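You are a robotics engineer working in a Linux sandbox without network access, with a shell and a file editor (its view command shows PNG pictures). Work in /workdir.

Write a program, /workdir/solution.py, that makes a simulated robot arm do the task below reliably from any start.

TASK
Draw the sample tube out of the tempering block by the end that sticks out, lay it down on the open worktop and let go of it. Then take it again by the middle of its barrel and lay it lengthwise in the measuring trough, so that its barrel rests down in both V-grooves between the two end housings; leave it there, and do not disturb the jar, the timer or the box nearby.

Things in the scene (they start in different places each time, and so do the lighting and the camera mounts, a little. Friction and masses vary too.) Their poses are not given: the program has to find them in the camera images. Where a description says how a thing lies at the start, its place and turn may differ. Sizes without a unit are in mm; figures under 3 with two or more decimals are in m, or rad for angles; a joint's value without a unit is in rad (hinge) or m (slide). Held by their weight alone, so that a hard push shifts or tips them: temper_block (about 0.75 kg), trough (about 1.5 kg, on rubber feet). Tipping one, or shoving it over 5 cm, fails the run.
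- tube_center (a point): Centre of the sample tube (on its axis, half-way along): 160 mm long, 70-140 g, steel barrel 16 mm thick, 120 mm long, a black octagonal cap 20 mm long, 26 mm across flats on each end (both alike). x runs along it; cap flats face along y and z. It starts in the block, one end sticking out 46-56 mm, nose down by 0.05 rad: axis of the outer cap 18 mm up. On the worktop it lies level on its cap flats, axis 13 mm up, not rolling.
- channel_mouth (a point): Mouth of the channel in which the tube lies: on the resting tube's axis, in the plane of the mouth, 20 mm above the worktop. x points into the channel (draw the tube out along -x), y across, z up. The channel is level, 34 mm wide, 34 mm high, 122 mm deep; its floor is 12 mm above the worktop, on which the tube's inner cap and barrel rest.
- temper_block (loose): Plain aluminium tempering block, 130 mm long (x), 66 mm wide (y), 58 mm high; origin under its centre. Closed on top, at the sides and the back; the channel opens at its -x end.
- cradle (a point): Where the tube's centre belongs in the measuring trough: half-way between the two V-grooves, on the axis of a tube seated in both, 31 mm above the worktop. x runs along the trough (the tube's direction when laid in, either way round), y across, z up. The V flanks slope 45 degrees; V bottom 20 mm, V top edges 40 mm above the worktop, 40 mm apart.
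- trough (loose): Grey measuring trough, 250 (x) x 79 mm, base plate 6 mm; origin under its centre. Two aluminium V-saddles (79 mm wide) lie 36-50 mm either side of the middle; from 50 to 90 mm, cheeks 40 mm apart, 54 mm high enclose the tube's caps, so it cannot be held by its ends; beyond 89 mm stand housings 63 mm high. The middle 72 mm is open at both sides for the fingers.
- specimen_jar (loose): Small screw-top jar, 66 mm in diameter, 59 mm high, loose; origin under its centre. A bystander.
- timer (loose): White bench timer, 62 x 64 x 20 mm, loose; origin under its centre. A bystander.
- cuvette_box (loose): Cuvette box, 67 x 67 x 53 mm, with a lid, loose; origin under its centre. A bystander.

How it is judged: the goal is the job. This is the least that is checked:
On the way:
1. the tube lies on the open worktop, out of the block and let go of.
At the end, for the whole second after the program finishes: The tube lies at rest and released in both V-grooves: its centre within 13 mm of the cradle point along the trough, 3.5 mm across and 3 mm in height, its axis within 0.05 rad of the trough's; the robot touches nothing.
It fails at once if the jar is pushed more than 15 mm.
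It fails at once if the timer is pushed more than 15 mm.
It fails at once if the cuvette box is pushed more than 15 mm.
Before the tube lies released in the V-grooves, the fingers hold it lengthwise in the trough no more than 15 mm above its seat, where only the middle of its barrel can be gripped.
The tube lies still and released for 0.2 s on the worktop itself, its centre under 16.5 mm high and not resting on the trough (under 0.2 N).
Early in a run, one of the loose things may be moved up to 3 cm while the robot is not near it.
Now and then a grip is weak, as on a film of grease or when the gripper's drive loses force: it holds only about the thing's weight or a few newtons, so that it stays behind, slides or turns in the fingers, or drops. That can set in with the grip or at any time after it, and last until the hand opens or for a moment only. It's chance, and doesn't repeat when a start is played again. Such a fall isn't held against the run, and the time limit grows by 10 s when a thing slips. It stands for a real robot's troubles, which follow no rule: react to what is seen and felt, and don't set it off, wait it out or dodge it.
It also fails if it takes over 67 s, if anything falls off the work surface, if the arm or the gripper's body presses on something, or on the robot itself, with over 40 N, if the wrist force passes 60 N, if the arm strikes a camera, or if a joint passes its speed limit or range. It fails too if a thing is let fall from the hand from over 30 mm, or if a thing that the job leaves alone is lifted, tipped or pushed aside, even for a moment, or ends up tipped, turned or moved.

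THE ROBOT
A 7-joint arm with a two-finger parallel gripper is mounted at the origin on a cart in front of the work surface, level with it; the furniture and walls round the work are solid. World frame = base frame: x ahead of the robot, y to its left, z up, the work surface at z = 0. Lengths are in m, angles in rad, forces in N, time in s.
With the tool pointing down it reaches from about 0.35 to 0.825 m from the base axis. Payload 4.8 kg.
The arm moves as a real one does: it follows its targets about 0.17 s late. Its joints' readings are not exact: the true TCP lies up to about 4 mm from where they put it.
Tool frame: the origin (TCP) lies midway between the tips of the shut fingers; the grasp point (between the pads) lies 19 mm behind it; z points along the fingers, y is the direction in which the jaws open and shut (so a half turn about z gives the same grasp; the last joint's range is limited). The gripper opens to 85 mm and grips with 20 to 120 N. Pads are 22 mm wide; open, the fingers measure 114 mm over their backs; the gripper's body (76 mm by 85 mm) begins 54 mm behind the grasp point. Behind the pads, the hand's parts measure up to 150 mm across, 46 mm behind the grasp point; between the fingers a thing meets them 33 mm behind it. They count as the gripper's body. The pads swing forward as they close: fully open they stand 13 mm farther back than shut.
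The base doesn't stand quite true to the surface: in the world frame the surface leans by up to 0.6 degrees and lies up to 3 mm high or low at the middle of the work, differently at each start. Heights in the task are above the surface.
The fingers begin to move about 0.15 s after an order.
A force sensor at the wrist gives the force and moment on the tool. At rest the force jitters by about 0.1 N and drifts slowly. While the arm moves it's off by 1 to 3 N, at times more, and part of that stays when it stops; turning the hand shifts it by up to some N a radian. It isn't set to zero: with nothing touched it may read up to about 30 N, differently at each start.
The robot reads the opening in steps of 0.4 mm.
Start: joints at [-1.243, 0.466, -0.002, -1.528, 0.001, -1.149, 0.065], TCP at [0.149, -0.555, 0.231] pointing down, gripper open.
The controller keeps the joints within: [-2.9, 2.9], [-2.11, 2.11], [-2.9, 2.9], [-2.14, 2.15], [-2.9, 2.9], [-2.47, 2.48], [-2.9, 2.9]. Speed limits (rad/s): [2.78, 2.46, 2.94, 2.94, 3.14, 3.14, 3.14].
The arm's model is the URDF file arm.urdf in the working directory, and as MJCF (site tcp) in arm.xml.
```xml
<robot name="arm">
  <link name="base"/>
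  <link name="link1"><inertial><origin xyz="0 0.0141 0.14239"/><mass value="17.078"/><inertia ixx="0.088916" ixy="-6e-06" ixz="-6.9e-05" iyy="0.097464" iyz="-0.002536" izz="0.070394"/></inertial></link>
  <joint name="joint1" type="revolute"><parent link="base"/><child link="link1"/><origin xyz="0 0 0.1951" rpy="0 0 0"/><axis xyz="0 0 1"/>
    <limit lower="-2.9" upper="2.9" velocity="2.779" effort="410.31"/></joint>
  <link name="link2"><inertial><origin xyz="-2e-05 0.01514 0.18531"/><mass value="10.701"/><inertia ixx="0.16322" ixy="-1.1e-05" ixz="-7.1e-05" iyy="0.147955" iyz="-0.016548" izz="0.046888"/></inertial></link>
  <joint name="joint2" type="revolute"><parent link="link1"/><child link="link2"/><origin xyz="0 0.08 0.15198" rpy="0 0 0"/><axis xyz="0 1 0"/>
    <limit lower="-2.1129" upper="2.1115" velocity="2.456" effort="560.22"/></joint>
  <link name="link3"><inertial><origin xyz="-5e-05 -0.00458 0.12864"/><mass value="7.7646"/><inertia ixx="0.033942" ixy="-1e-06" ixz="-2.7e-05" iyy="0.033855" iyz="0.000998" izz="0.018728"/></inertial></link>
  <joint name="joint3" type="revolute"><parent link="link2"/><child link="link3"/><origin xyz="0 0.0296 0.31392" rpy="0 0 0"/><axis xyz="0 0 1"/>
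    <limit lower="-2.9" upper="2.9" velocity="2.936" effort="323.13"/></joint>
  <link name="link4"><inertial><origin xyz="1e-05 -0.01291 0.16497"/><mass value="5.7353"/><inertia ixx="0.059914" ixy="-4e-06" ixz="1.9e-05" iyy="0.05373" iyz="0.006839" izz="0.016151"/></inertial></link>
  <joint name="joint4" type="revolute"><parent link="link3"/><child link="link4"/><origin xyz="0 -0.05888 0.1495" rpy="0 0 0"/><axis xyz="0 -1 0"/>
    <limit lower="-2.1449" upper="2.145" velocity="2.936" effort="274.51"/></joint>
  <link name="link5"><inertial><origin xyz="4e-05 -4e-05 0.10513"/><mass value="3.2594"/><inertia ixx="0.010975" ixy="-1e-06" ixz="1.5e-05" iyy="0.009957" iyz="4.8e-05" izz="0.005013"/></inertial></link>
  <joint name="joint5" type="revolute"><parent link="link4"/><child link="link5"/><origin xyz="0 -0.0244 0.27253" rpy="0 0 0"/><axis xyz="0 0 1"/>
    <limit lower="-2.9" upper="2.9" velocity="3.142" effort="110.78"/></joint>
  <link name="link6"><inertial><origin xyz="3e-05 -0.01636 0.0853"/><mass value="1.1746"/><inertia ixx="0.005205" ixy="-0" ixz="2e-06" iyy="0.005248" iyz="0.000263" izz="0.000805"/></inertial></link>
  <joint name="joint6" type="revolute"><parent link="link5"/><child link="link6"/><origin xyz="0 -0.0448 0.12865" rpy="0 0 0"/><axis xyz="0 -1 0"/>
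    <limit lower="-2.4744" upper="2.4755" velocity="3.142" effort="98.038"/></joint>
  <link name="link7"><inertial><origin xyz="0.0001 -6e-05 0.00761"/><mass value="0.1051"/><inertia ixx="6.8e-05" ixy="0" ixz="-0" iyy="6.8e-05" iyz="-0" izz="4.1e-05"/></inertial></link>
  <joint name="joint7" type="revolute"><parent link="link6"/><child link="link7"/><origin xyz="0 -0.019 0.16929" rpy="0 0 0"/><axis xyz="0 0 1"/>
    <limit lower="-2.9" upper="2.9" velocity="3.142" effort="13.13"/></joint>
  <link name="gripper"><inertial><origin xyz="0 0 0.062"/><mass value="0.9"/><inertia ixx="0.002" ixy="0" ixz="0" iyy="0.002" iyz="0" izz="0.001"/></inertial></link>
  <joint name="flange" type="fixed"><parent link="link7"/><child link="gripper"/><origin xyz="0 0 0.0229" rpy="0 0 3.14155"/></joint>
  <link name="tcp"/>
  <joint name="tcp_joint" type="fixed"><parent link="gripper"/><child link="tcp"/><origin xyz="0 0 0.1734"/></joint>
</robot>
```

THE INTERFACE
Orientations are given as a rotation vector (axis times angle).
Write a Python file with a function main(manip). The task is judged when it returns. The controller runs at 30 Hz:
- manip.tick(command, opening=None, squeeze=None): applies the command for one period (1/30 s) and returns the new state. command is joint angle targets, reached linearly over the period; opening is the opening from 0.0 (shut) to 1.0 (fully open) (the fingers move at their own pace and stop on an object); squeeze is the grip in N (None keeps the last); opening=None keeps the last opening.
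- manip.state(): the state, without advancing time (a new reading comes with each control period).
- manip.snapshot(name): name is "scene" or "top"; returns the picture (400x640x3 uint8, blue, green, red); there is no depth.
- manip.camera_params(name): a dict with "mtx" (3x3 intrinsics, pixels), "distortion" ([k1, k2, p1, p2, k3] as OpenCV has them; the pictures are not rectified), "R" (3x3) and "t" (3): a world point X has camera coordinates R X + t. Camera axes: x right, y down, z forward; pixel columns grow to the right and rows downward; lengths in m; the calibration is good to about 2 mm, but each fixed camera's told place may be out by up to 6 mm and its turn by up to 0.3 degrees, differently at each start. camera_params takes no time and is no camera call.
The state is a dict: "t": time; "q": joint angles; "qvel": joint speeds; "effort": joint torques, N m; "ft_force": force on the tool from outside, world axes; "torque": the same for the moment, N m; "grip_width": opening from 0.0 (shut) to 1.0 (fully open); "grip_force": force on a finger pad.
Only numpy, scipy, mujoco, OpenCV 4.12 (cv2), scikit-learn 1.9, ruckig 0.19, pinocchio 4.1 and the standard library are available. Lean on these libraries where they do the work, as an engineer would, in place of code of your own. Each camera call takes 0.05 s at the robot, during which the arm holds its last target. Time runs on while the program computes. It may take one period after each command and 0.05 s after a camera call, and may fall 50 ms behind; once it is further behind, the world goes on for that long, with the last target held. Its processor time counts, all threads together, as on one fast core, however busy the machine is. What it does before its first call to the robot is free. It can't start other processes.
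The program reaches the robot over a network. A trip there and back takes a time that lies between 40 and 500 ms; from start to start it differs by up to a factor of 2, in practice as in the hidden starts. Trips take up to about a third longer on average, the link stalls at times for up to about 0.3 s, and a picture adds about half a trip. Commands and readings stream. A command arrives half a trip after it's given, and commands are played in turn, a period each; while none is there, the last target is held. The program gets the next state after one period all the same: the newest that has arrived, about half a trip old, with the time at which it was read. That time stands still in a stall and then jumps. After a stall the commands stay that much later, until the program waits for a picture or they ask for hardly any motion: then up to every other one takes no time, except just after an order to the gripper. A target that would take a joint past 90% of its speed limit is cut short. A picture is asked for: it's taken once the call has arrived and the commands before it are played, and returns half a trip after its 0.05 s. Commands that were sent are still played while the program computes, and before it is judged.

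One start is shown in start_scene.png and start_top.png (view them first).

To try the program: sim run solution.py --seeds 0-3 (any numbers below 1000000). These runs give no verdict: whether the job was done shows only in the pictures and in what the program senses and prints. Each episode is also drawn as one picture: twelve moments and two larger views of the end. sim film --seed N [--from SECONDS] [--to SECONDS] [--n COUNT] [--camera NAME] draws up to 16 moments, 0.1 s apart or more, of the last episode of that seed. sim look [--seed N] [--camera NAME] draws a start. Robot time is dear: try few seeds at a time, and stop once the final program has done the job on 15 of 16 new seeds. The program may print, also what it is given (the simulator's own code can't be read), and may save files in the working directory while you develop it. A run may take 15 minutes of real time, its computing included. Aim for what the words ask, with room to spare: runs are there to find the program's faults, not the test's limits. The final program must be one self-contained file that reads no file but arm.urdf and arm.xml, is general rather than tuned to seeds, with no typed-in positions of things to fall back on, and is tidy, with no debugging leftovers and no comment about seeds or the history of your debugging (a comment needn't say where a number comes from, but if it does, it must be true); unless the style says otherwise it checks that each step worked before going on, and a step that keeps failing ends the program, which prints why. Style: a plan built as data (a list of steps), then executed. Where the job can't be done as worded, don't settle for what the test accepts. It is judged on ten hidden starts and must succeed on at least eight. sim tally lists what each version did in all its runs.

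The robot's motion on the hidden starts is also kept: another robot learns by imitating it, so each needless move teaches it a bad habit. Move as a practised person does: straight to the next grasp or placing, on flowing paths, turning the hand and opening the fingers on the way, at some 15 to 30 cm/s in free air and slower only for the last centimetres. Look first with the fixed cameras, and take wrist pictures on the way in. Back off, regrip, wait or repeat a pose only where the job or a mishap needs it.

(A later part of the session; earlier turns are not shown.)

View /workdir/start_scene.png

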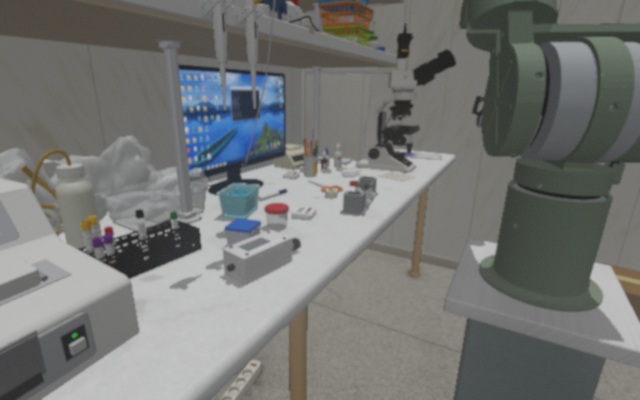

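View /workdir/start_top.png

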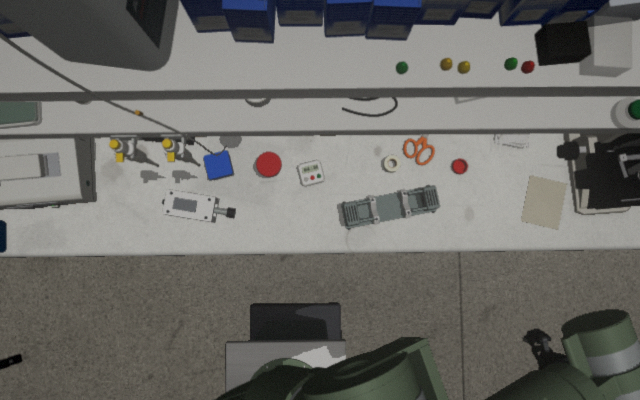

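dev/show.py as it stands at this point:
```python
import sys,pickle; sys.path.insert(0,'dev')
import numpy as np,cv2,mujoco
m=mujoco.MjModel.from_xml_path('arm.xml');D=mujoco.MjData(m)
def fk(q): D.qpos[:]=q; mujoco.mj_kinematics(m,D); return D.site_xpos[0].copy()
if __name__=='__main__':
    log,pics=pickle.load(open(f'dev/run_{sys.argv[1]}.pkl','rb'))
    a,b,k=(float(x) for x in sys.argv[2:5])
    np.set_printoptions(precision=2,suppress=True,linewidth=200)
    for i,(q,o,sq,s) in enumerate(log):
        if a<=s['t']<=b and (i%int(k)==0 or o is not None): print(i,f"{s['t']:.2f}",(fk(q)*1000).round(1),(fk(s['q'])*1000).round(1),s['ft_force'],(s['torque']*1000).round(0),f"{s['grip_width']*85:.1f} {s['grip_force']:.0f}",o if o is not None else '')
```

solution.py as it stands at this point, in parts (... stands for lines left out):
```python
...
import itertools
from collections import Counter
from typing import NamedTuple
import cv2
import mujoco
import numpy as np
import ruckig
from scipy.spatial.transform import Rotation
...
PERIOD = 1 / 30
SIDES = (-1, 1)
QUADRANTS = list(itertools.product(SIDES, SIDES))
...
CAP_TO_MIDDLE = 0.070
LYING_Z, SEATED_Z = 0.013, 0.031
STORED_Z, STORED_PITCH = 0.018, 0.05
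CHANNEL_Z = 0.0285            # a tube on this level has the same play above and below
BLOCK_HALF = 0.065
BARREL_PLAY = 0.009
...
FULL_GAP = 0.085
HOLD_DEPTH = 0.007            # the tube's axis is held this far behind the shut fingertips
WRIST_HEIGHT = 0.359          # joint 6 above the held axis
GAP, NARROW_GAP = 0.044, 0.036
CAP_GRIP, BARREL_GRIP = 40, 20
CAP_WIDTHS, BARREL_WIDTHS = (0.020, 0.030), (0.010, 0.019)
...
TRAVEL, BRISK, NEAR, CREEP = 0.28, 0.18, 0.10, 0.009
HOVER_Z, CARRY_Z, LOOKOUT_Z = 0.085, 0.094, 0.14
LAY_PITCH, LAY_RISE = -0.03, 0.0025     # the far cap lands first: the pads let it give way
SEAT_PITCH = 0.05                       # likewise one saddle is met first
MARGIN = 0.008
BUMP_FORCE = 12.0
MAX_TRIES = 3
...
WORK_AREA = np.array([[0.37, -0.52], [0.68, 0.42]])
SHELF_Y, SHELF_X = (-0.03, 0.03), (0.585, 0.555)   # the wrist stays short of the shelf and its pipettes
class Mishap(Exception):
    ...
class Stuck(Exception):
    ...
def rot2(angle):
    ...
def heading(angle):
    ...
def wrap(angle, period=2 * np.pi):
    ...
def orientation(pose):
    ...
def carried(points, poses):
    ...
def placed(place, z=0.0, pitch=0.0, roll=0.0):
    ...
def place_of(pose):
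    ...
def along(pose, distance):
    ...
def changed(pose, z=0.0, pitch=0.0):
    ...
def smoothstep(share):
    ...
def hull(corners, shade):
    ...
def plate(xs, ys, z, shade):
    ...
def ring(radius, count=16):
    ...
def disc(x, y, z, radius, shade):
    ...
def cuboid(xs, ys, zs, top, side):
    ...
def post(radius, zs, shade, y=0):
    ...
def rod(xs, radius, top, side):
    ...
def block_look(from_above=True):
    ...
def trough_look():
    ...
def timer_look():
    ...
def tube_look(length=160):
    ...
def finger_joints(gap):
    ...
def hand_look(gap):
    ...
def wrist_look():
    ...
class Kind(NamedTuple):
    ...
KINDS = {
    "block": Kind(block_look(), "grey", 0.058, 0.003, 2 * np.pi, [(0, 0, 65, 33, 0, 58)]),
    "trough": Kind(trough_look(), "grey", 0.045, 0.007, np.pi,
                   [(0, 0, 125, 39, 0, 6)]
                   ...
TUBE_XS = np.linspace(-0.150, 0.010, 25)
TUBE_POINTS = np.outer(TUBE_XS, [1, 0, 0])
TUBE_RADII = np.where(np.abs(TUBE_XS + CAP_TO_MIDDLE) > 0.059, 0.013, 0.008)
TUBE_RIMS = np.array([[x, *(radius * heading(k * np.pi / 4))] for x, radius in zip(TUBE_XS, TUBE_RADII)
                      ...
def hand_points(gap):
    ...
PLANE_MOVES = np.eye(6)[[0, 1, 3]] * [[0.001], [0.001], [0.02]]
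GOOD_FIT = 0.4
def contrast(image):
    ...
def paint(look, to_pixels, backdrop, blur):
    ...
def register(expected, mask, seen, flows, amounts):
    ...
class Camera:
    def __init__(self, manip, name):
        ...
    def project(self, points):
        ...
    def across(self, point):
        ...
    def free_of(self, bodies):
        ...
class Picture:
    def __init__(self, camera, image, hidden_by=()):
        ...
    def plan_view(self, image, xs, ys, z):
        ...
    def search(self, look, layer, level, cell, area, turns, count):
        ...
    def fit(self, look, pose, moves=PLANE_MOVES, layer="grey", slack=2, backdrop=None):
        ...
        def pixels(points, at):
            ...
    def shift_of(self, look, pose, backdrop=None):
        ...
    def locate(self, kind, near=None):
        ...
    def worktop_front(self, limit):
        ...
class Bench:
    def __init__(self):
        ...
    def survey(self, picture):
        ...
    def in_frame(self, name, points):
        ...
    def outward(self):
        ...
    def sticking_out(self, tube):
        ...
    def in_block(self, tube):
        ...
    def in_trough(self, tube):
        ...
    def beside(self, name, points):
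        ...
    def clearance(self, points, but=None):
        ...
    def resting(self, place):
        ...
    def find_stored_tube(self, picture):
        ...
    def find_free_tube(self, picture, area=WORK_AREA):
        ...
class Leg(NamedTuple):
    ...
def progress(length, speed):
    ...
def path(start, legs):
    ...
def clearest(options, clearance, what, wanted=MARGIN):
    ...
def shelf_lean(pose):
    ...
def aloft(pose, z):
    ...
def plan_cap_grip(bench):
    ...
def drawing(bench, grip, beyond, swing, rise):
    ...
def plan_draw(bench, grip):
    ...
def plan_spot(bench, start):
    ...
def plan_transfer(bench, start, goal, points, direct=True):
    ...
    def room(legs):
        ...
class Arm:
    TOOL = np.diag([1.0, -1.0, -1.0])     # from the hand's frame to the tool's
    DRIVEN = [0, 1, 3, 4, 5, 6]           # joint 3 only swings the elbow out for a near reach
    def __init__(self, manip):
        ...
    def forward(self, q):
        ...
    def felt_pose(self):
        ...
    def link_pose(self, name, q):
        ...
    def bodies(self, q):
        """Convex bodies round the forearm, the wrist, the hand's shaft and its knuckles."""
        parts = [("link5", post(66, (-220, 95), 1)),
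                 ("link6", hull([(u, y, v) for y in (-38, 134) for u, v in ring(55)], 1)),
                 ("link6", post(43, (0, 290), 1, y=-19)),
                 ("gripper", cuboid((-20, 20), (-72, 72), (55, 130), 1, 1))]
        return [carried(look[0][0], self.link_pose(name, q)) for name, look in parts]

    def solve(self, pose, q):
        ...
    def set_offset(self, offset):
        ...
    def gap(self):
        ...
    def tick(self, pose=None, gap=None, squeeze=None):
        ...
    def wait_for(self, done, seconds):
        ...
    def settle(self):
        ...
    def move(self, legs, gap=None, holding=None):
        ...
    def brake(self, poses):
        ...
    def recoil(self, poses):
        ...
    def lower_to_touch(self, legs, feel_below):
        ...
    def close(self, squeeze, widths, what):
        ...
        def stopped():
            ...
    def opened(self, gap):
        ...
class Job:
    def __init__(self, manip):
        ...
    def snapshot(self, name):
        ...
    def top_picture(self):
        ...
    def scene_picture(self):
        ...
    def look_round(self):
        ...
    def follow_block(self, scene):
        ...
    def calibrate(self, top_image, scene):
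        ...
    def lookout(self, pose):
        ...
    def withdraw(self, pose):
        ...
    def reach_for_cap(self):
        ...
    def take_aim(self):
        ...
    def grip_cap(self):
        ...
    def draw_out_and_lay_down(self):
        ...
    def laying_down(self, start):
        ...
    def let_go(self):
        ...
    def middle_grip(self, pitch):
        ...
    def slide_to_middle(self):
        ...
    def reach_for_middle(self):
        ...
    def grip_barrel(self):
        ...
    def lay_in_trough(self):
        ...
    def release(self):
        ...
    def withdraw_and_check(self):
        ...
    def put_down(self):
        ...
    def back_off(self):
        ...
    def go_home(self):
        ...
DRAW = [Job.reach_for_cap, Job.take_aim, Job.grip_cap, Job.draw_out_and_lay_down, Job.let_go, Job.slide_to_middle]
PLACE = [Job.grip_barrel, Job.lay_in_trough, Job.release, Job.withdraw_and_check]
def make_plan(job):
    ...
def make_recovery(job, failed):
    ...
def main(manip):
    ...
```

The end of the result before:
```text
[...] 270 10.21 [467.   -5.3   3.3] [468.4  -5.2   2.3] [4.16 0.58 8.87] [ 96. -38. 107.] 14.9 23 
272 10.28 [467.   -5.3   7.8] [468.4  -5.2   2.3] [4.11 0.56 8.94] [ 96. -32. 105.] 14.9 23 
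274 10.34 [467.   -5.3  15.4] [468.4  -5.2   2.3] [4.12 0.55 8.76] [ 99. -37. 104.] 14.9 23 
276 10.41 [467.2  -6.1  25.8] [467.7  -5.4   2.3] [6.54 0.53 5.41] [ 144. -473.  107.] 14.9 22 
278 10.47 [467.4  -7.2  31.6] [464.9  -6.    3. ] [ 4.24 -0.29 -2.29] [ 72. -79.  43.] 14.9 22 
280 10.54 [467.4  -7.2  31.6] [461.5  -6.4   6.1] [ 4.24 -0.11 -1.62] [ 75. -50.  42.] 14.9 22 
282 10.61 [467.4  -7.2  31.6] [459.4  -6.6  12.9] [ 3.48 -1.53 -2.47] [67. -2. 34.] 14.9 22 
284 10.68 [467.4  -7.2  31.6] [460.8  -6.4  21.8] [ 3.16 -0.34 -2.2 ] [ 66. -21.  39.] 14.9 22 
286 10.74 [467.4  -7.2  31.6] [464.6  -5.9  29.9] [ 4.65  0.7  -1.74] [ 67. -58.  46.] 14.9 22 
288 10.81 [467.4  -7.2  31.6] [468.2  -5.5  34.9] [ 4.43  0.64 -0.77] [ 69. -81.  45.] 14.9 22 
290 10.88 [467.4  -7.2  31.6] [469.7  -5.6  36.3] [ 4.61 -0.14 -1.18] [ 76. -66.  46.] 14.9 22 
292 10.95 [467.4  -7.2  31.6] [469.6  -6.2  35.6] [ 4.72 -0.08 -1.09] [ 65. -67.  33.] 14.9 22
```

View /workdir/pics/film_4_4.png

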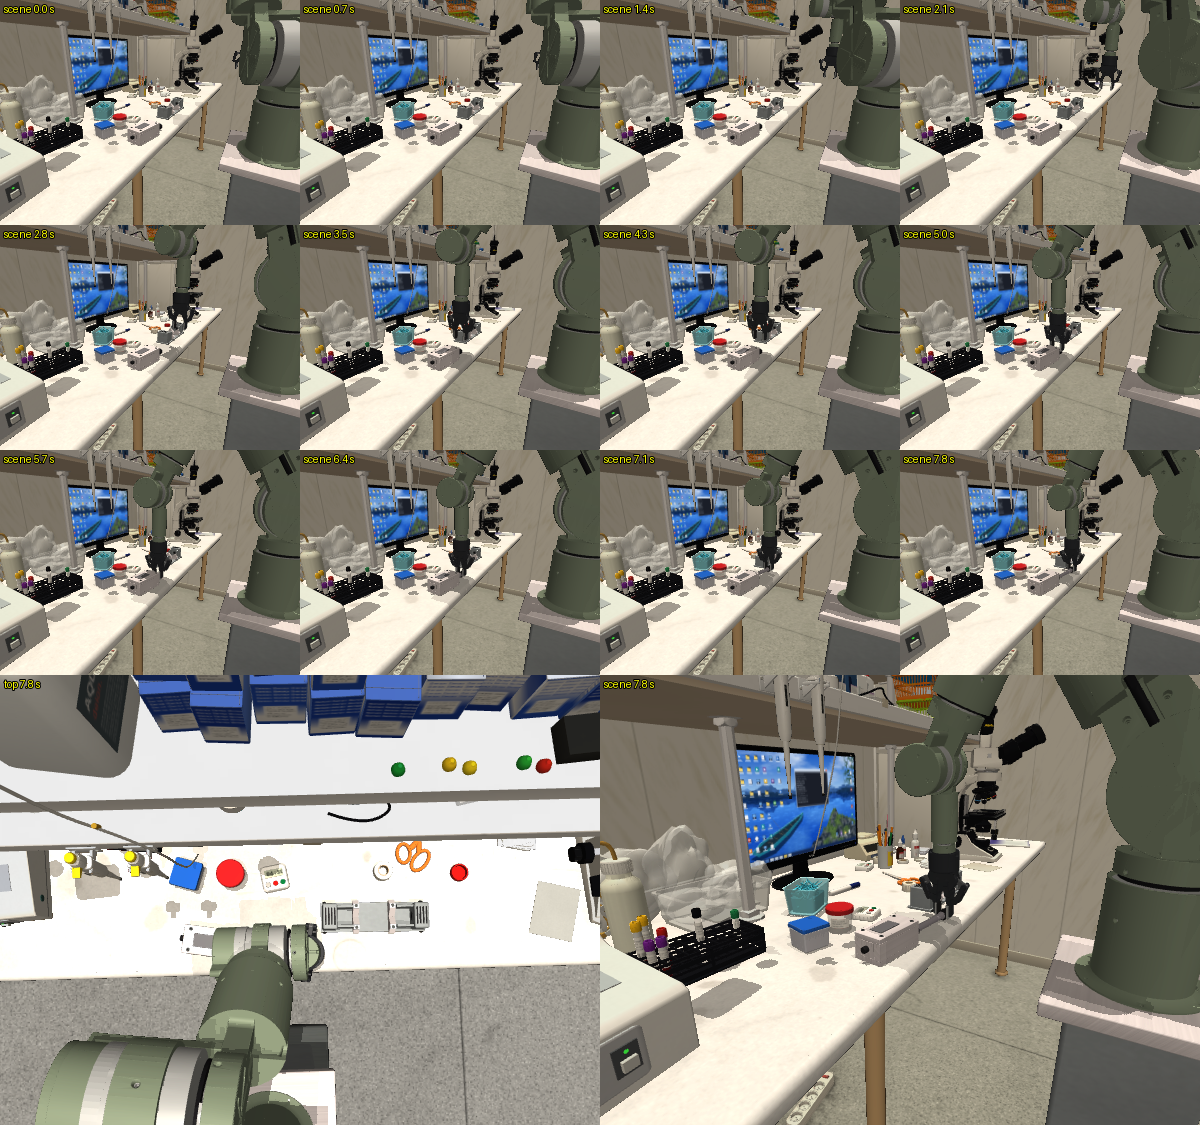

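```bash
cd /workdir; cat > dev/id.py <<'E'
import pickle,numpy as np,cv2,sys,mujoco
m=mujoco.MjModel.from_xml_path('arm.xml');D=mujoco.MjData(m)
log,pics=pickle.load(open('dev/run_2.pkl','rb')); log=log[:500]
Q=np.array([l[0] for l in log]);q=np.array([l[3]['q'] for l in log]);t=np.array([l[3]['t'] for l in log]);v=np.array([l[3]['qvel'] for l in log]);E=np.array([l[3]['effort'] for l in log])
G=[]
for a,b in zip(q,v): D.qpos[:]=a;D.qvel[:]=b;mujoco.mj_forward(m,D);G.append(D.qfrc_bias.copy())
E=E-G; M=np.zeros((7,7)); mujoco.mj_fullM(m,M,D.qM) if hasattr(D,'qM') and 0 else 0
im=np.full((1500,2000,3),255,np.uint8); n=np.arange(len(Q)); x=n*4
for k,j in enumerate((0,1,3,4,5)):
    r=np.interp(n-7,n,Q[:,j]); y0=150+300*k; cv2.line(im,(0,y0),(2000,y0),(200,200,200)); sc=100/np.abs(E[:,j]).max(); print(j,np.abs(E[:,j]).max())
    for y,c in(((q[:,j]-r)*8e3,(0,0,255)),(np.gradient(r)*30*250,(255,0,0)),(v[:,j]*250,(255,200,0)),(E[:,j]*sc,(0,160,0))): cv2.polylines(im,[np.c_[x,y0-y].astype(np.int32)],0,c)
cv2.imwrite('/tmp/a.png',im)
E
python dev/id.py
```

View /tmp/a.png

```text
0 56.24015422743496
1 160.44282172309954
3 57.07856018031422
4 14.38416499015541
5 8.700519734849316
```

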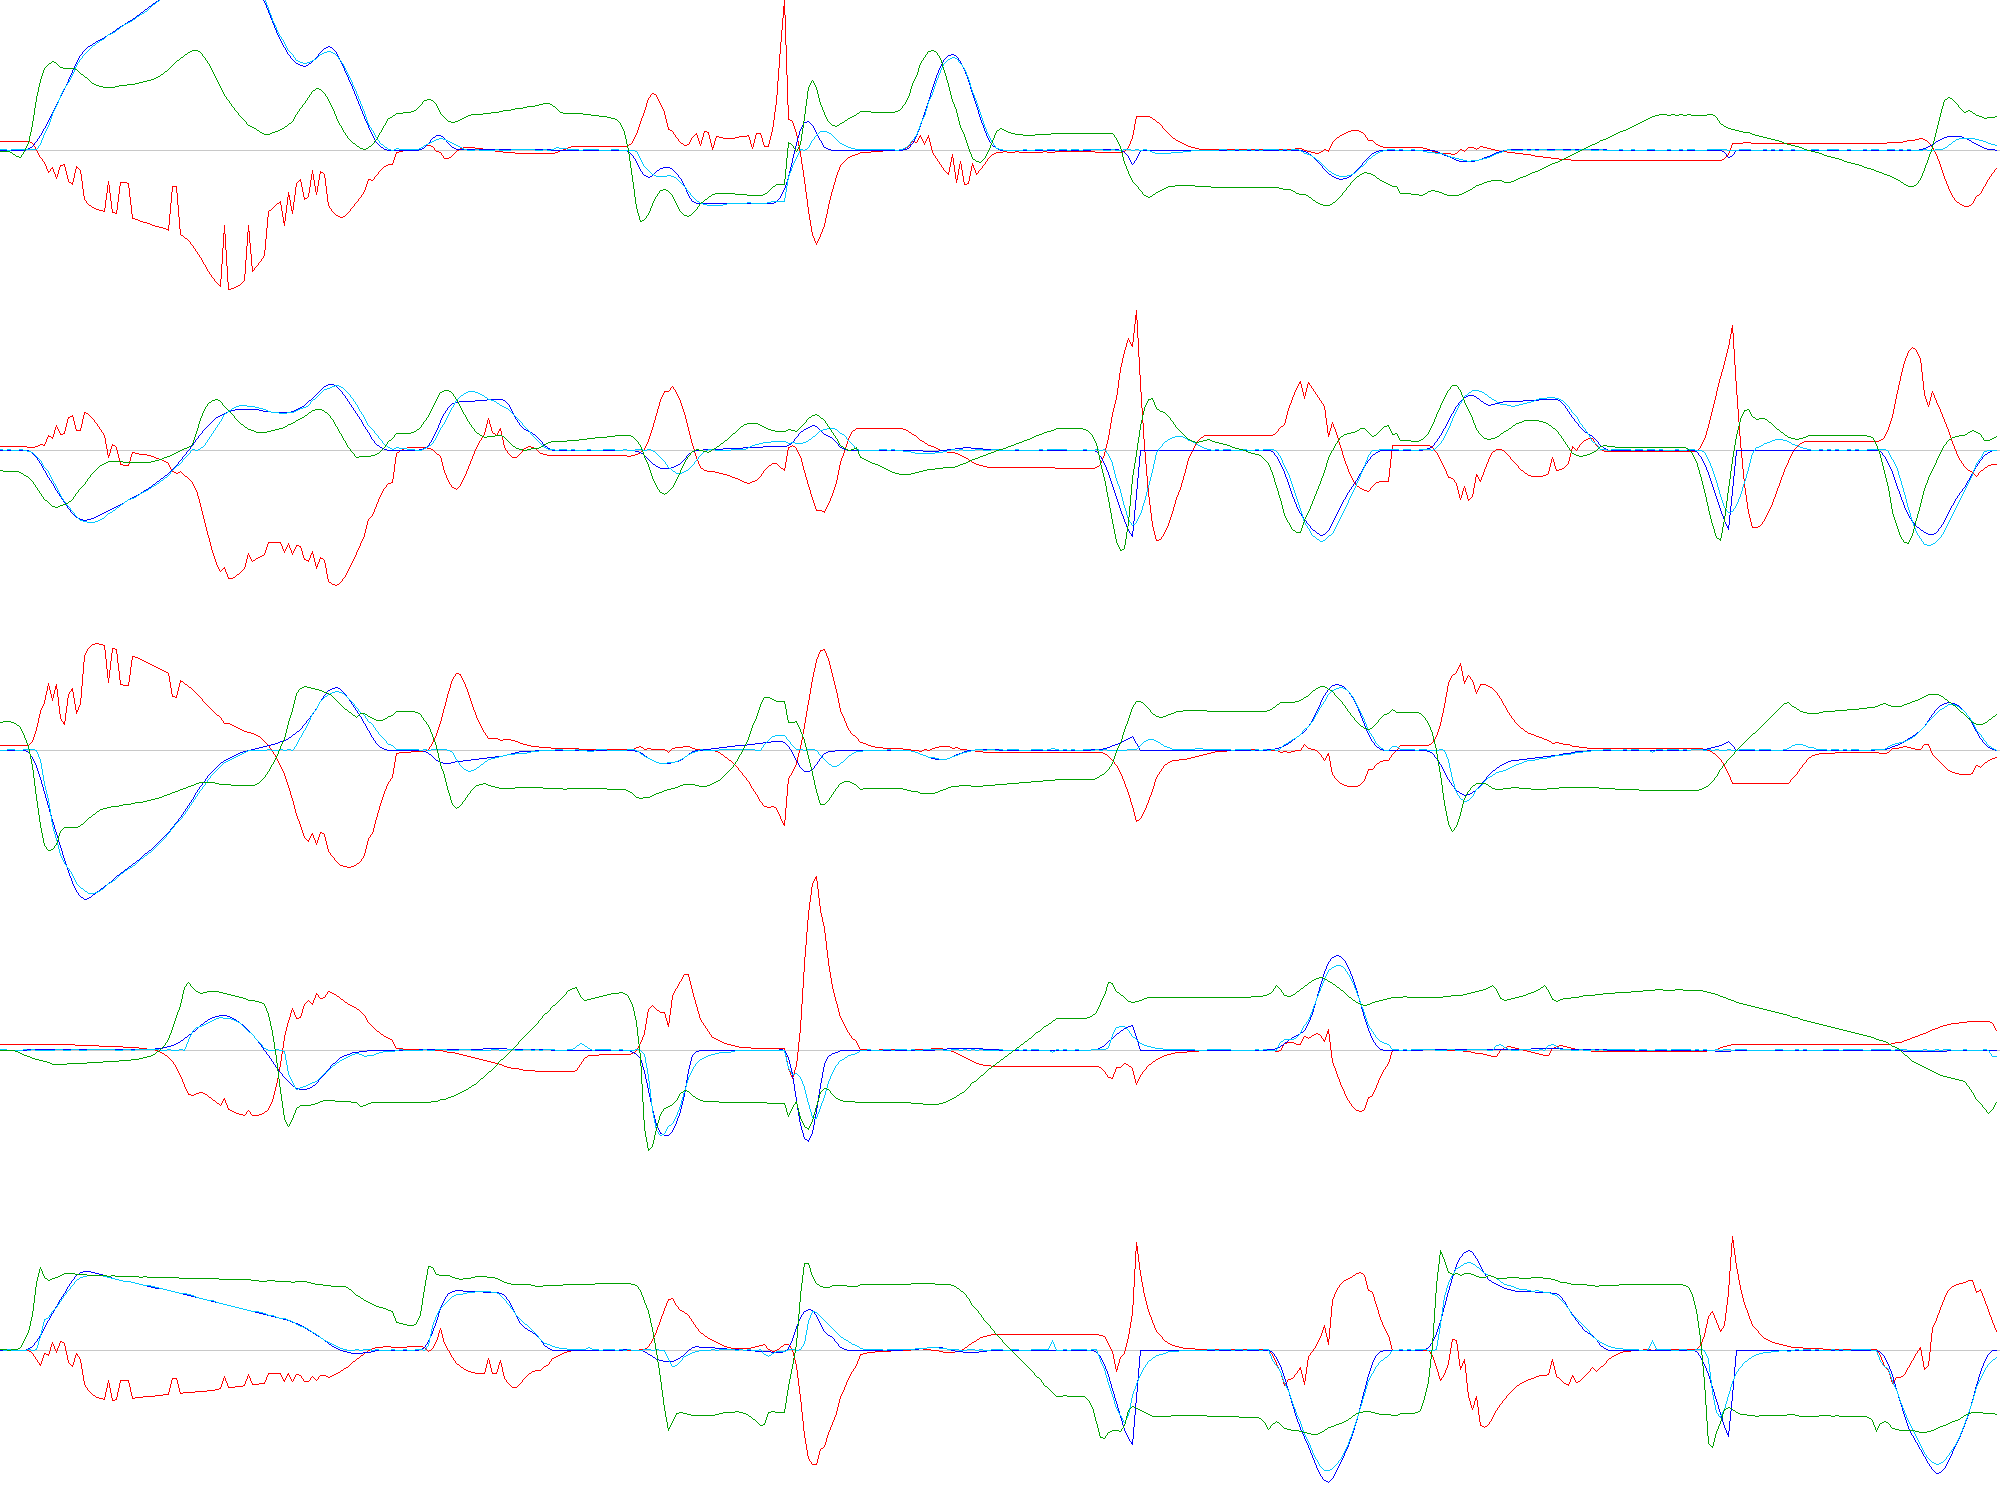

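```bash
cd /workdir; cat > dev/id2.py <<'E'
import pickle,numpy as np,sys,mujoco
m=mujoco.MjModel.from_xml_path('arm.xml');D=mujoco.MjData(m)
np.set_printoptions(precision=3,suppress=True,linewidth=200)
def segments(k):
    log,pics=pickle.load(open(f'dev/run_{k}.pkl','rb'))
    cuts=sorted({0,len(log)}|{p[4] for p in pics}); out=[]
    for a,b in zip(cuts,cuts[1:]):
        if b-a<40: continue
        L=log[a:b]; Q=np.array([l[0] for l in L]); S={n:np.array([l[3][n] for l in L]) for n in('t','q','qvel','effort')}
        G=[]
        for x,v in zip(S['q'],S['qvel']): D.qpos[:]=x;D.qvel[:]=0;mujoco.mj_forward(m,D);G.append(D.qfrc_bias.copy())
        S['tau']=S['effort']-G; off=S['t']-np.arange(len(L))/30
        S['Q']=Q; S['T']=np.arange(len(L))/30+np.median(off[5:]); S['stall']=np.abs(off[8:]-np.median(off[5:])).max(); out.append(S)
    return out
if __name__=='__main__':
  for k in map(int,sys.argv[1:]):
    segs=segments(k); print([round(s['stall'],3) for s in segs]); segs=[s for s in segs if s['stall']<.03]
    for j in(0,1,2,3,4,5,6):
        res=[]
        for d in np.arange(.03,.22,.01):
          for lag in np.arange(0,.2,.02):
            X=[];Y=[]
            for S in segs:
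                t=S['t'][8:]; r=np.interp(t-d,S['T'],S['Q'][:,j]); r2=np.interp(t-d-lag,S['T'],S['Q'][:,j]); q=S['q'][8:,j]
                rv=(np.interp(t-d+.017,S['T'],S['Q'][:,j])-np.interp(t-d-.017,S['T'],S['Q'][:,j]))/.034
                I=np.r_[0,np.cumsum(((r2-q)[1:]+(r2-q)[:-1])/2*np.diff(t))]
                A=np.c_[r-q,-S['qvel'][8:,j],I,rv]; X.append(A[6:]-A[:-6]); y=S['tau'][8:,j]; Y.append(y[6:]-y[:-6])
            X=np.vstack(X);Y=np.concatenate(Y); c=np.linalg.lstsq(X,Y,rcond=None)[0]; res.append((np.std(Y-X@c)/np.std(Y),d,lag,*c))
        print(j,np.array(min(res)))
E
python dev/id2.py 2 1
```

```text
[np.float64(0.008), np.float64(0.083), np.float64(0.008), np.float64(0.008), np.float64(0.008), np.float64(0.008), np.float64(0.008), np.float64(0.008), np.float64(0.008)]
0 [    0.303     0.11      0.14   4567.364   449.381 11991.502  -134.055]
1 [   0.273    0.15     0.12  6575.534  475.184 6063.689  -23.607]
2 [    0.323     0.16      0.1    3727.009   315.097 10351.844    41.606]
3 [   0.514    0.16     0.1   3219.152  231.551 9873.071    9.886]
4 [   0.469    0.16     0.1   1205.148   81.454 3155.717   -1.906]
5 [   0.735    0.15     0.1    269.076   13.534 2078.902   -1.017]
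6 [  0.751   0.15    0.1   141.815  10.241 508.209  -1.   ]
[np.float64(0.008), np.float64(0.008)]
0 [    0.456     0.13      0.1    4495.092   359.188 16974.822    -6.198]
1 [   0.473    0.11     0.14  5526.546  541.136 5002.893  -59.666]
2 [    0.338     0.11      0.12   3189.111   282.954 10987.181   -22.798]
3 [   0.545    0.11     0.12  2015.198  178.065 6464.     -14.205]
4 [   0.405    0.13     0.1    992.224   62.575 3728.28     3.064]
5 [  0.918   0.05    0.18  240.235  24.526 389.633 -21.054]
6 [  0.637   0.1     0.12   91.58    5.499 467.62   -2.562]
```

```bash
cd /workdir; python - <<'E'
import sys; sys.path.insert(0,'dev')
from id2 import *
S=segments(2)
for s,j,a,b in((S[2],3,4,40),(S[2],1,0,40)):
    pass
log,pics=pickle.load(open('dev/run_2.pkl','rb'))
for j,a,b in((3,412,456),(1,268,300)):
  q0=log[a][3]['q'][j]
  for i in range(a,b):
    c,_,_,s=log[i]; D.qpos[:]=s['q'];D.qvel[:]=0;mujoco.mj_forward(m,D)
    print(i,f"{s['t']:.3f} cmd {(c[j]-q0)*1e3:7.2f} q {(s['q'][j]-q0)*1e3:7.2f} v {s['qvel'][j]*1e3:7.1f} tau {s['effort'][j]-D.qfrc_bias[j]:7.2f}")
  print()
E
```

```text
412 15.800 cmd   -0.19 q    0.00 v    -0.4 tau  -23.08
413 15.833 cmd   -0.19 q   -0.02 v   -10.3 tau  -23.18
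414 15.875 cmd   -0.19 q    0.05 v     0.6 tau  -23.27
415 15.908 cmd   -0.19 q    0.04 v     0.3 tau  -23.28
416 15.933 cmd   -0.19 q    0.04 v    -0.8 tau  -23.32
417 16.133 cmd   -0.19 q    0.04 v     1.1 tau  -23.31
418 16.167 cmd   -0.16 q    0.04 v     0.7 tau  -23.32
419 16.200 cmd   -0.10 q    0.04 v     0.2 tau  -23.30
420 16.233 cmd    0.03 q    0.04 v    -0.2 tau  -23.31
421 16.267 cmd    0.26 q    0.04 v     1.0 tau  -23.32
422 16.300 cmd    0.61 q    0.04 v    -0.7 tau  -23.25
423 16.333 cmd    1.13 q    0.04 v     0.6 tau  -23.14
424 16.367 cmd    1.85 q    0.04 v     0.2 tau  -22.86
425 16.400 cmd    2.91 q    0.04 v     0.3 tau  -22.35
426 16.433 cmd    4.20 q   -0.01 v    -2.6 tau  -21.53
427 16.467 cmd    4.20 q    0.00 v     2.8 tau  -20.17
428 16.500 cmd    4.20 q   -0.02 v    -0.1 tau  -18.12
429 16.533 cmd    4.20 q   -0.03 v     1.7 tau  -15.10
430 16.567 cmd    4.20 q   -0.04 v    -1.1 tau  -11.35
431 16.600 cmd    4.20 q   -0.04 v    -0.4 tau   -8.21
432 16.633 cmd    4.20 q   -0.04 v     0.2 tau   -5.47
433 16.667 cmd    4.20 q   -0.02 v    -0.1 tau   -2.95
434 16.700 cmd    4.20 q   -0.02 v    -0.5 tau   -0.51
435 16.733 cmd    4.20 q   -0.02 v     0.2 tau    1.76
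436 16.767 cmd    4.20 q   -0.02 v     0.5 tau    4.07
437 16.800 cmd    4.20 q   -0.02 v     0.5 tau    6.32
438 16.842 cmd    4.20 q   -0.03 v     0.6 tau    9.10
439 16.867 cmd    4.20 q   -0.04 v    -2.7 tau   10.79
440 16.900 cmd    4.20 q   -0.03 v     1.2 tau   13.03
441 16.933 cmd    4.20 q   -0.05 v     3.5 tau   15.22
442 16.967 cmd    4.20 q   -0.04 v     1.4 tau   17.45
443 17.000 cmd    4.20 q   -0.04 v    -1.9 tau   19.68
444 17.033 cmd    4.20 q   -0.04 v    -0.3 tau   21.89
445 17.067 cmd    4.20 q   -0.04 v    -0.6 tau   24.13
446 17.100 cmd    4.20 q   -0.04 v     0.2 tau   26.33
447 17.133 cmd    4.20 q    0.02 v     7.8 tau   26.86
448 17.175 cmd    4.20 q    0.61 v    18.9 tau   24.93
449 17.200 cmd    4.20 q    1.13 v    20.8 tau   23.66
450 17.233 cmd    4.20 q    1.87 v    21.5 tau   22.24
451 17.267 cmd    4.20 q    2.54 v    17.7 tau   21.24
452 17.308 cmd    4.20 q    3.18 v    11.4 tau   20.75
453 17.333 cmd    4.20 q    3.45 v     8.2 tau   20.73
454 17.367 cmd    4.20 q    3.67 v     3.5 tau   20.98
455 17.400 cmd    4.20 q    3.78 v     2.8 tau   21.35

268 10.142 cmd    1.75 q    0.00 v    -0.7 tau   33.97
269 10.175 cmd    0.52 q   -0.00 v    -0.2 tau   34.00
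270 10.208 cmd   -1.88 q    0.00 v    -1.1 tau   33.94
271 10.242 cmd   -5.81 q    0.00 v     0.9 tau   33.35
272 10.283 cmd  -11.35 q   -0.00 v    -0.1 tau   29.52
273 10.308 cmd  -18.49 q    0.00 v    -0.8 tau   23.87
274 10.342 cmd  -27.20 q    0.00 v     1.3 tau   10.11
275 10.383 cmd  -37.36 q   -0.00 v    -0.3 tau  -20.52
276 10.408 cmd  -48.58 q    0.00 v     0.3 tau  -45.82
277 10.442 cmd  -60.48 q   -0.26 v   -18.3 tau  -79.79
278 10.475 cmd  -60.48 q   -1.42 v   -52.1 tau -113.98
279 10.517 cmd  -60.48 q   -4.88 v  -116.5 tau -147.41
280 10.542 cmd  -60.48 q   -8.37 v  -162.5 tau -160.44
281 10.575 cmd  -60.48 q  -14.89 v  -226.5 tau -158.72
282 10.608 cmd  -60.48 q  -23.38 v  -277.9 tau -116.56
283 10.650 cmd  -60.48 q  -35.59 v  -300.4 tau  -45.92
284 10.675 cmd  -60.48 q  -43.02 v  -291.0 tau   -5.85
285 10.708 cmd  -60.48 q  -52.25 v  -258.3 tau   37.69
286 10.742 cmd  -60.48 q  -60.06 v  -207.1 tau   66.92
287 10.775 cmd  -60.48 q  -65.98 v  -147.1 tau   81.23
288 10.808 cmd  -60.48 q  -69.82 v   -84.6 tau   81.84
289 10.850 cmd  -60.48 q  -71.78 v   -11.9 tau   67.07
290 10.875 cmd  -60.48 q  -71.70 v     8.3 tau   62.38
291 10.917 cmd  -60.48 q  -70.96 v    28.5 tau   59.46
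292 10.950 cmd  -60.48 q  -69.82 v    40.2 tau   53.28
293 10.983 cmd  -60.48 q  -68.31 v    48.9 tau   45.29
294 11.017 cmd  -60.48 q  -66.60 v    53.2 tau   36.70
295 11.042 cmd  -60.48 q  -65.27 v    54.2 tau   30.48
296 11.075 cmd  -60.48 q  -63.54 v    50.1 tau   23.21
297 11.117 cmd  -60.48 q  -61.63 v    39.4 tau   16.49
298 11.142 cmd  -60.48 q  -60.68 v    34.4 tau   14.00
299 11.183 cmd  -60.48 q  -59.51 v    21.7 tau   12.72
```

```bash
cd /workdir; python dev/show.py 2 15.5 16.2 3;  cat > dev/t11.py <<'E'
import sys,pickle; sys.path.insert(0,'.')
import solution
from solution import *
np.set_printoptions(precision=2,suppress=True,linewidth=200)
class M:
    def __init__(s,p,st): s.p=p; s.s=st
    def camera_params(s,n): return s.p
    def state(s): return s.s
data=[]
for k,idx in eval(sys.argv[1]):
    T=[p for p in pickle.load(open(f'dev/run_{k}.pkl','rb'))[1] if p[0]=='top']
    for i in idx:
        m=M(T[i][2],T[i][3]); a=Arm(m); q=T[i][3]['q']; cam=Camera(m,'top')
        data.append((Picture(cam,T[i][1],a.bodies(q)[:1]),a.link_pose('link6',q),Picture(cam,T[0][1])))
D=[]
_r=solution.register
def reg(e,m,s,f,a): D.append((e*m,s)); return _r(e,m,s,f,a)
solution.register=reg
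def ev(look,bd=True):
    out=[]
    for pic,w,first in data:
        sc,f=pic.fit(look,w,PLANE_MOVES[:2],slack=7,backdrop=first if bd else None); out.append([sc,*(f-w)[:2]*1000])
    return np.array(out)
if __name__=='__main__':
    print(ev(wrist_look(),False)); D.clear(); print(ev(wrist_look()))
    pad=lambda a:np.pad(a,((0,100-a.shape[0]),(0,0)))
    im=np.vstack([np.hstack([pad(d[k]) for d in D[2::3][:4]]) for k in(0,1)])
    cv2.imwrite('/tmp/a.png',cv2.resize((im*127+127).astype(np.uint8),None,fx=4,fy=4,interpolation=cv2.INTER_CUBIC))
E
python dev/t11.py "[(1,[1]),(2,[1,2]),(0,[1,4])]"
```

View /tmp/a.png

```text
405 15.57 [467.5  -5.3   1.3] [467.6  -5.9   1.4] [ 4.52 -0.39  0.11] [ -4. -61.  38.] 44.2 0 
408 15.67 [467.5  -5.3   1.3] [467.7  -5.9   1.4] [ 4.68 -0.27  0.06] [-12. -57.  37.] 40.5 0 
411 15.77 [467.5  -5.3   1.3] [467.7  -5.9   1.4] [ 4.62 -0.26  0.02] [-12. -59.  30.] 26.0 0 
414 15.88 [467.5  -5.3   1.3] [467.8  -5.9   1.4] [ 4.01  0.79 10.21] [211.  72. 140.] 14.9 23 
417 16.13 [467.5  -5.3   1.3] [467.8  -5.9   1.4] [4.11 1.29 9.8 ] [300.  32. 136.] 14.9 23 
[[ 0.45 -2.13  1.04]
 [ 0.37  1.88 -3.22]
 [ 0.38  1.23 -0.64]
 [ 0.42  2.2  -3.04]
 [ 0.49  2.38 -3.62]]
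[[ 0.47 -2.    0.92]
 [ 0.36  1.87 -3.23]
 [ 0.36  1.26 -0.67]
 [ 0.43  2.2  -3.02]
 [ 0.47  2.35 -3.68]]
```

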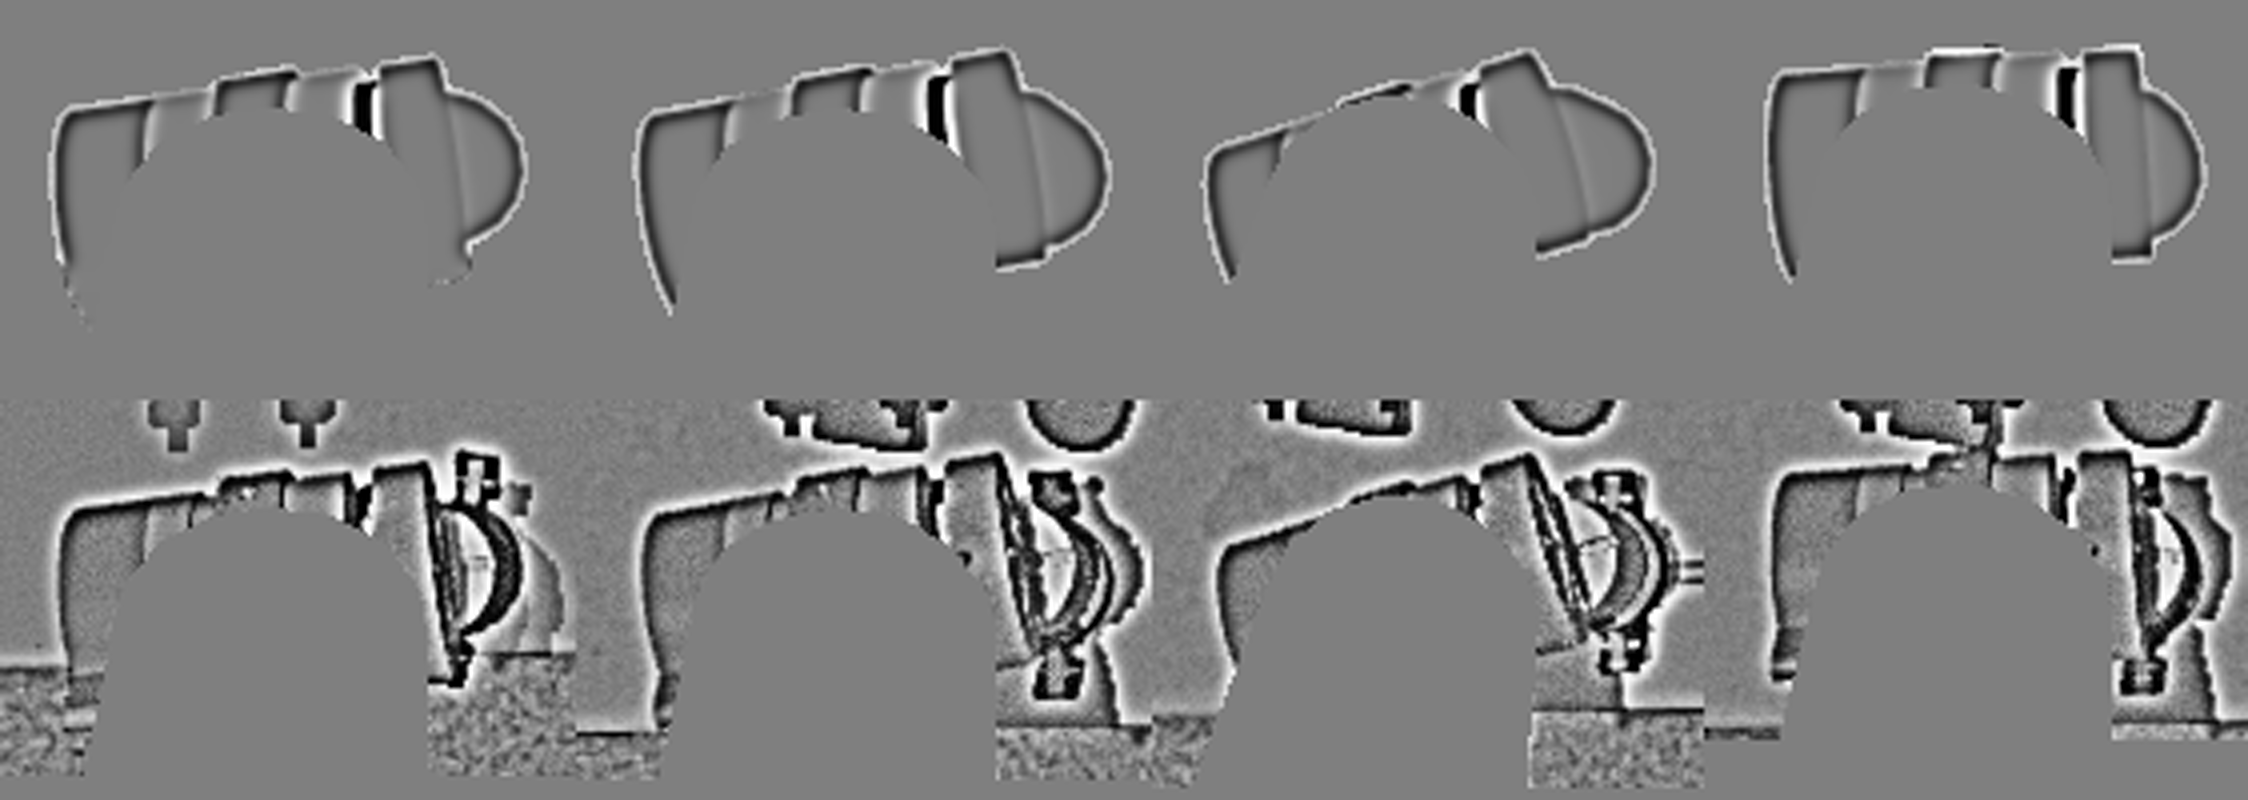

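```bash
cd /workdir; sed -i 's/post(66, (-220, 95), 1)/post(60, (-220, 66), 1)/' solution.py; cat > dev/t12.py <<'E'
exec(open('dev/t11.py').read().split("if __name__")[0])
solution.register=_r
hands=[]
for k,idx in eval(sys.argv[1]):
    T=[p for p in pickle.load(open(f'dev/run_{k}.pkl','rb'))[1] if p[0]=='top']
    for i in idx:
        a=Arm(M(T[i][2],T[i][3])); w=a.link_pose('link6',T[i][3]['q']); h=a.felt_pose()
        hands.append([((carried(c,h)-w[:3])@orientation(w),s) for c,s in hand_look(a.gap())[::-1]])
P=dict(y0=128,y1=90,hw=15,y3=2,y4=-6,y5=-10,y6=-33,R=48,Rg=52,Rb=42,Rs=40,Rp=35,zp=60,g=50,s=70,gr=45,b=15,s2=80,d=50,p=40,cone=65,Rc=33,face=35)
def look(P):
    globals().update({'_'+k:v for k,v in P.items()})
    drums=[((_y1,_y0),_R,_g),((44.8+_hw,_y1),_R,_s),((44.8-_hw,44.8+_hw),_Rg,_gr),((_y3,44.8-_hw),_R,_s),((_y4,_y3),_Rb,_b),((_y5,_y4),_Rs,_s2),((_y6,_y5),_R,_d),((_y6,_y6),_R,_face)]
    parts=post(_Rp,(_zp,170),_p/100,y=-19)+post(_Rc,(_zp,_zp),_cone/100,y=-19)
    for ys,r,sh in drums: parts+=hull([(u,y,v) for y in ys for u,v in ring(r,24)],sh/100)
    return parts
def ev2(P,hand=True):
    L=look(P); out=[]
    for (pic,w,first),h in zip(data,hands):
        sc,f=pic.fit((h if hand else [])+L,w,PLANE_MOVES[:2],slack=5); out.append([sc,*(f-w)[:2]*1000])
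    return np.array(out)
best=ev2(P)[:,0].mean(); print(best)
for st in(2,1):
    for k in P:
        for sg in(1,-1):
            while 1:
                Q=dict(P); Q[k]+=sg*st*(4 if k in'g s gr b s2 d p cone face zp'.split() else 1)
                v=ev2(Q)[:,0].mean() if abs(Q[k])>0 and (Q[k]>0 or k[0]=='y') else 0
                if v>best+1e-3: P,best=Q,v
                else: break
print(best,P); print(ev2(P,False)); solution.register=reg; print(ev2(P))
pad=lambda a:np.pad(a,((0,110-a.shape[0]),(0,0)))
im=np.vstack([np.hstack([pad(d[k]) for d in D[2::3][:4]]) for k in(0,1)])
cv2.imwrite('/tmp/a.png',cv2.resize((im*127+127).astype(np.uint8),None,fx=4,fy=4,interpolation=cv2.INTER_CUBIC))
E
OMP_NUM_THREADS=1 python dev/t12.py "[(1,[1]),(2,[1,2]),(0,[1,2,4])]"
```

View /tmp/a.png

```text
0.5332062095403671
0.697154571612676 {'y0': 125, 'y1': 88, 'hw': 16, 'y3': 4, 'y4': -5, 'y5': -8, 'y6': -32, 'R': 49, 'Rg': 53, 'Rb': 41, 'Rs': 44, 'Rp': 38, 'zp': 56, 'g': 42, 's': 62, 'gr': 45, 'b': 15, 's2': 80, 'd': 58, 'p': 20, 'cone': 57, 'Rc': 33, 'face': 27}
[[ 0.68 -3.15  2.97]
 [ 0.63  1.11 -1.57]
 [ 0.66  1.16 -1.73]
 [ 0.67  1.64 -1.85]
 [ 0.66  1.31 -2.02]
 [ 0.63  1.78 -2.  ]]
[[ 0.74 -2.87  3.19]
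 [ 0.71  1.11 -1.65]
 [ 0.65  1.28 -1.99]
 [ 0.72  1.81 -1.72]
 [ 0.73  1.49 -1.92]
 [ 0.65  1.8  -2.01]]
```

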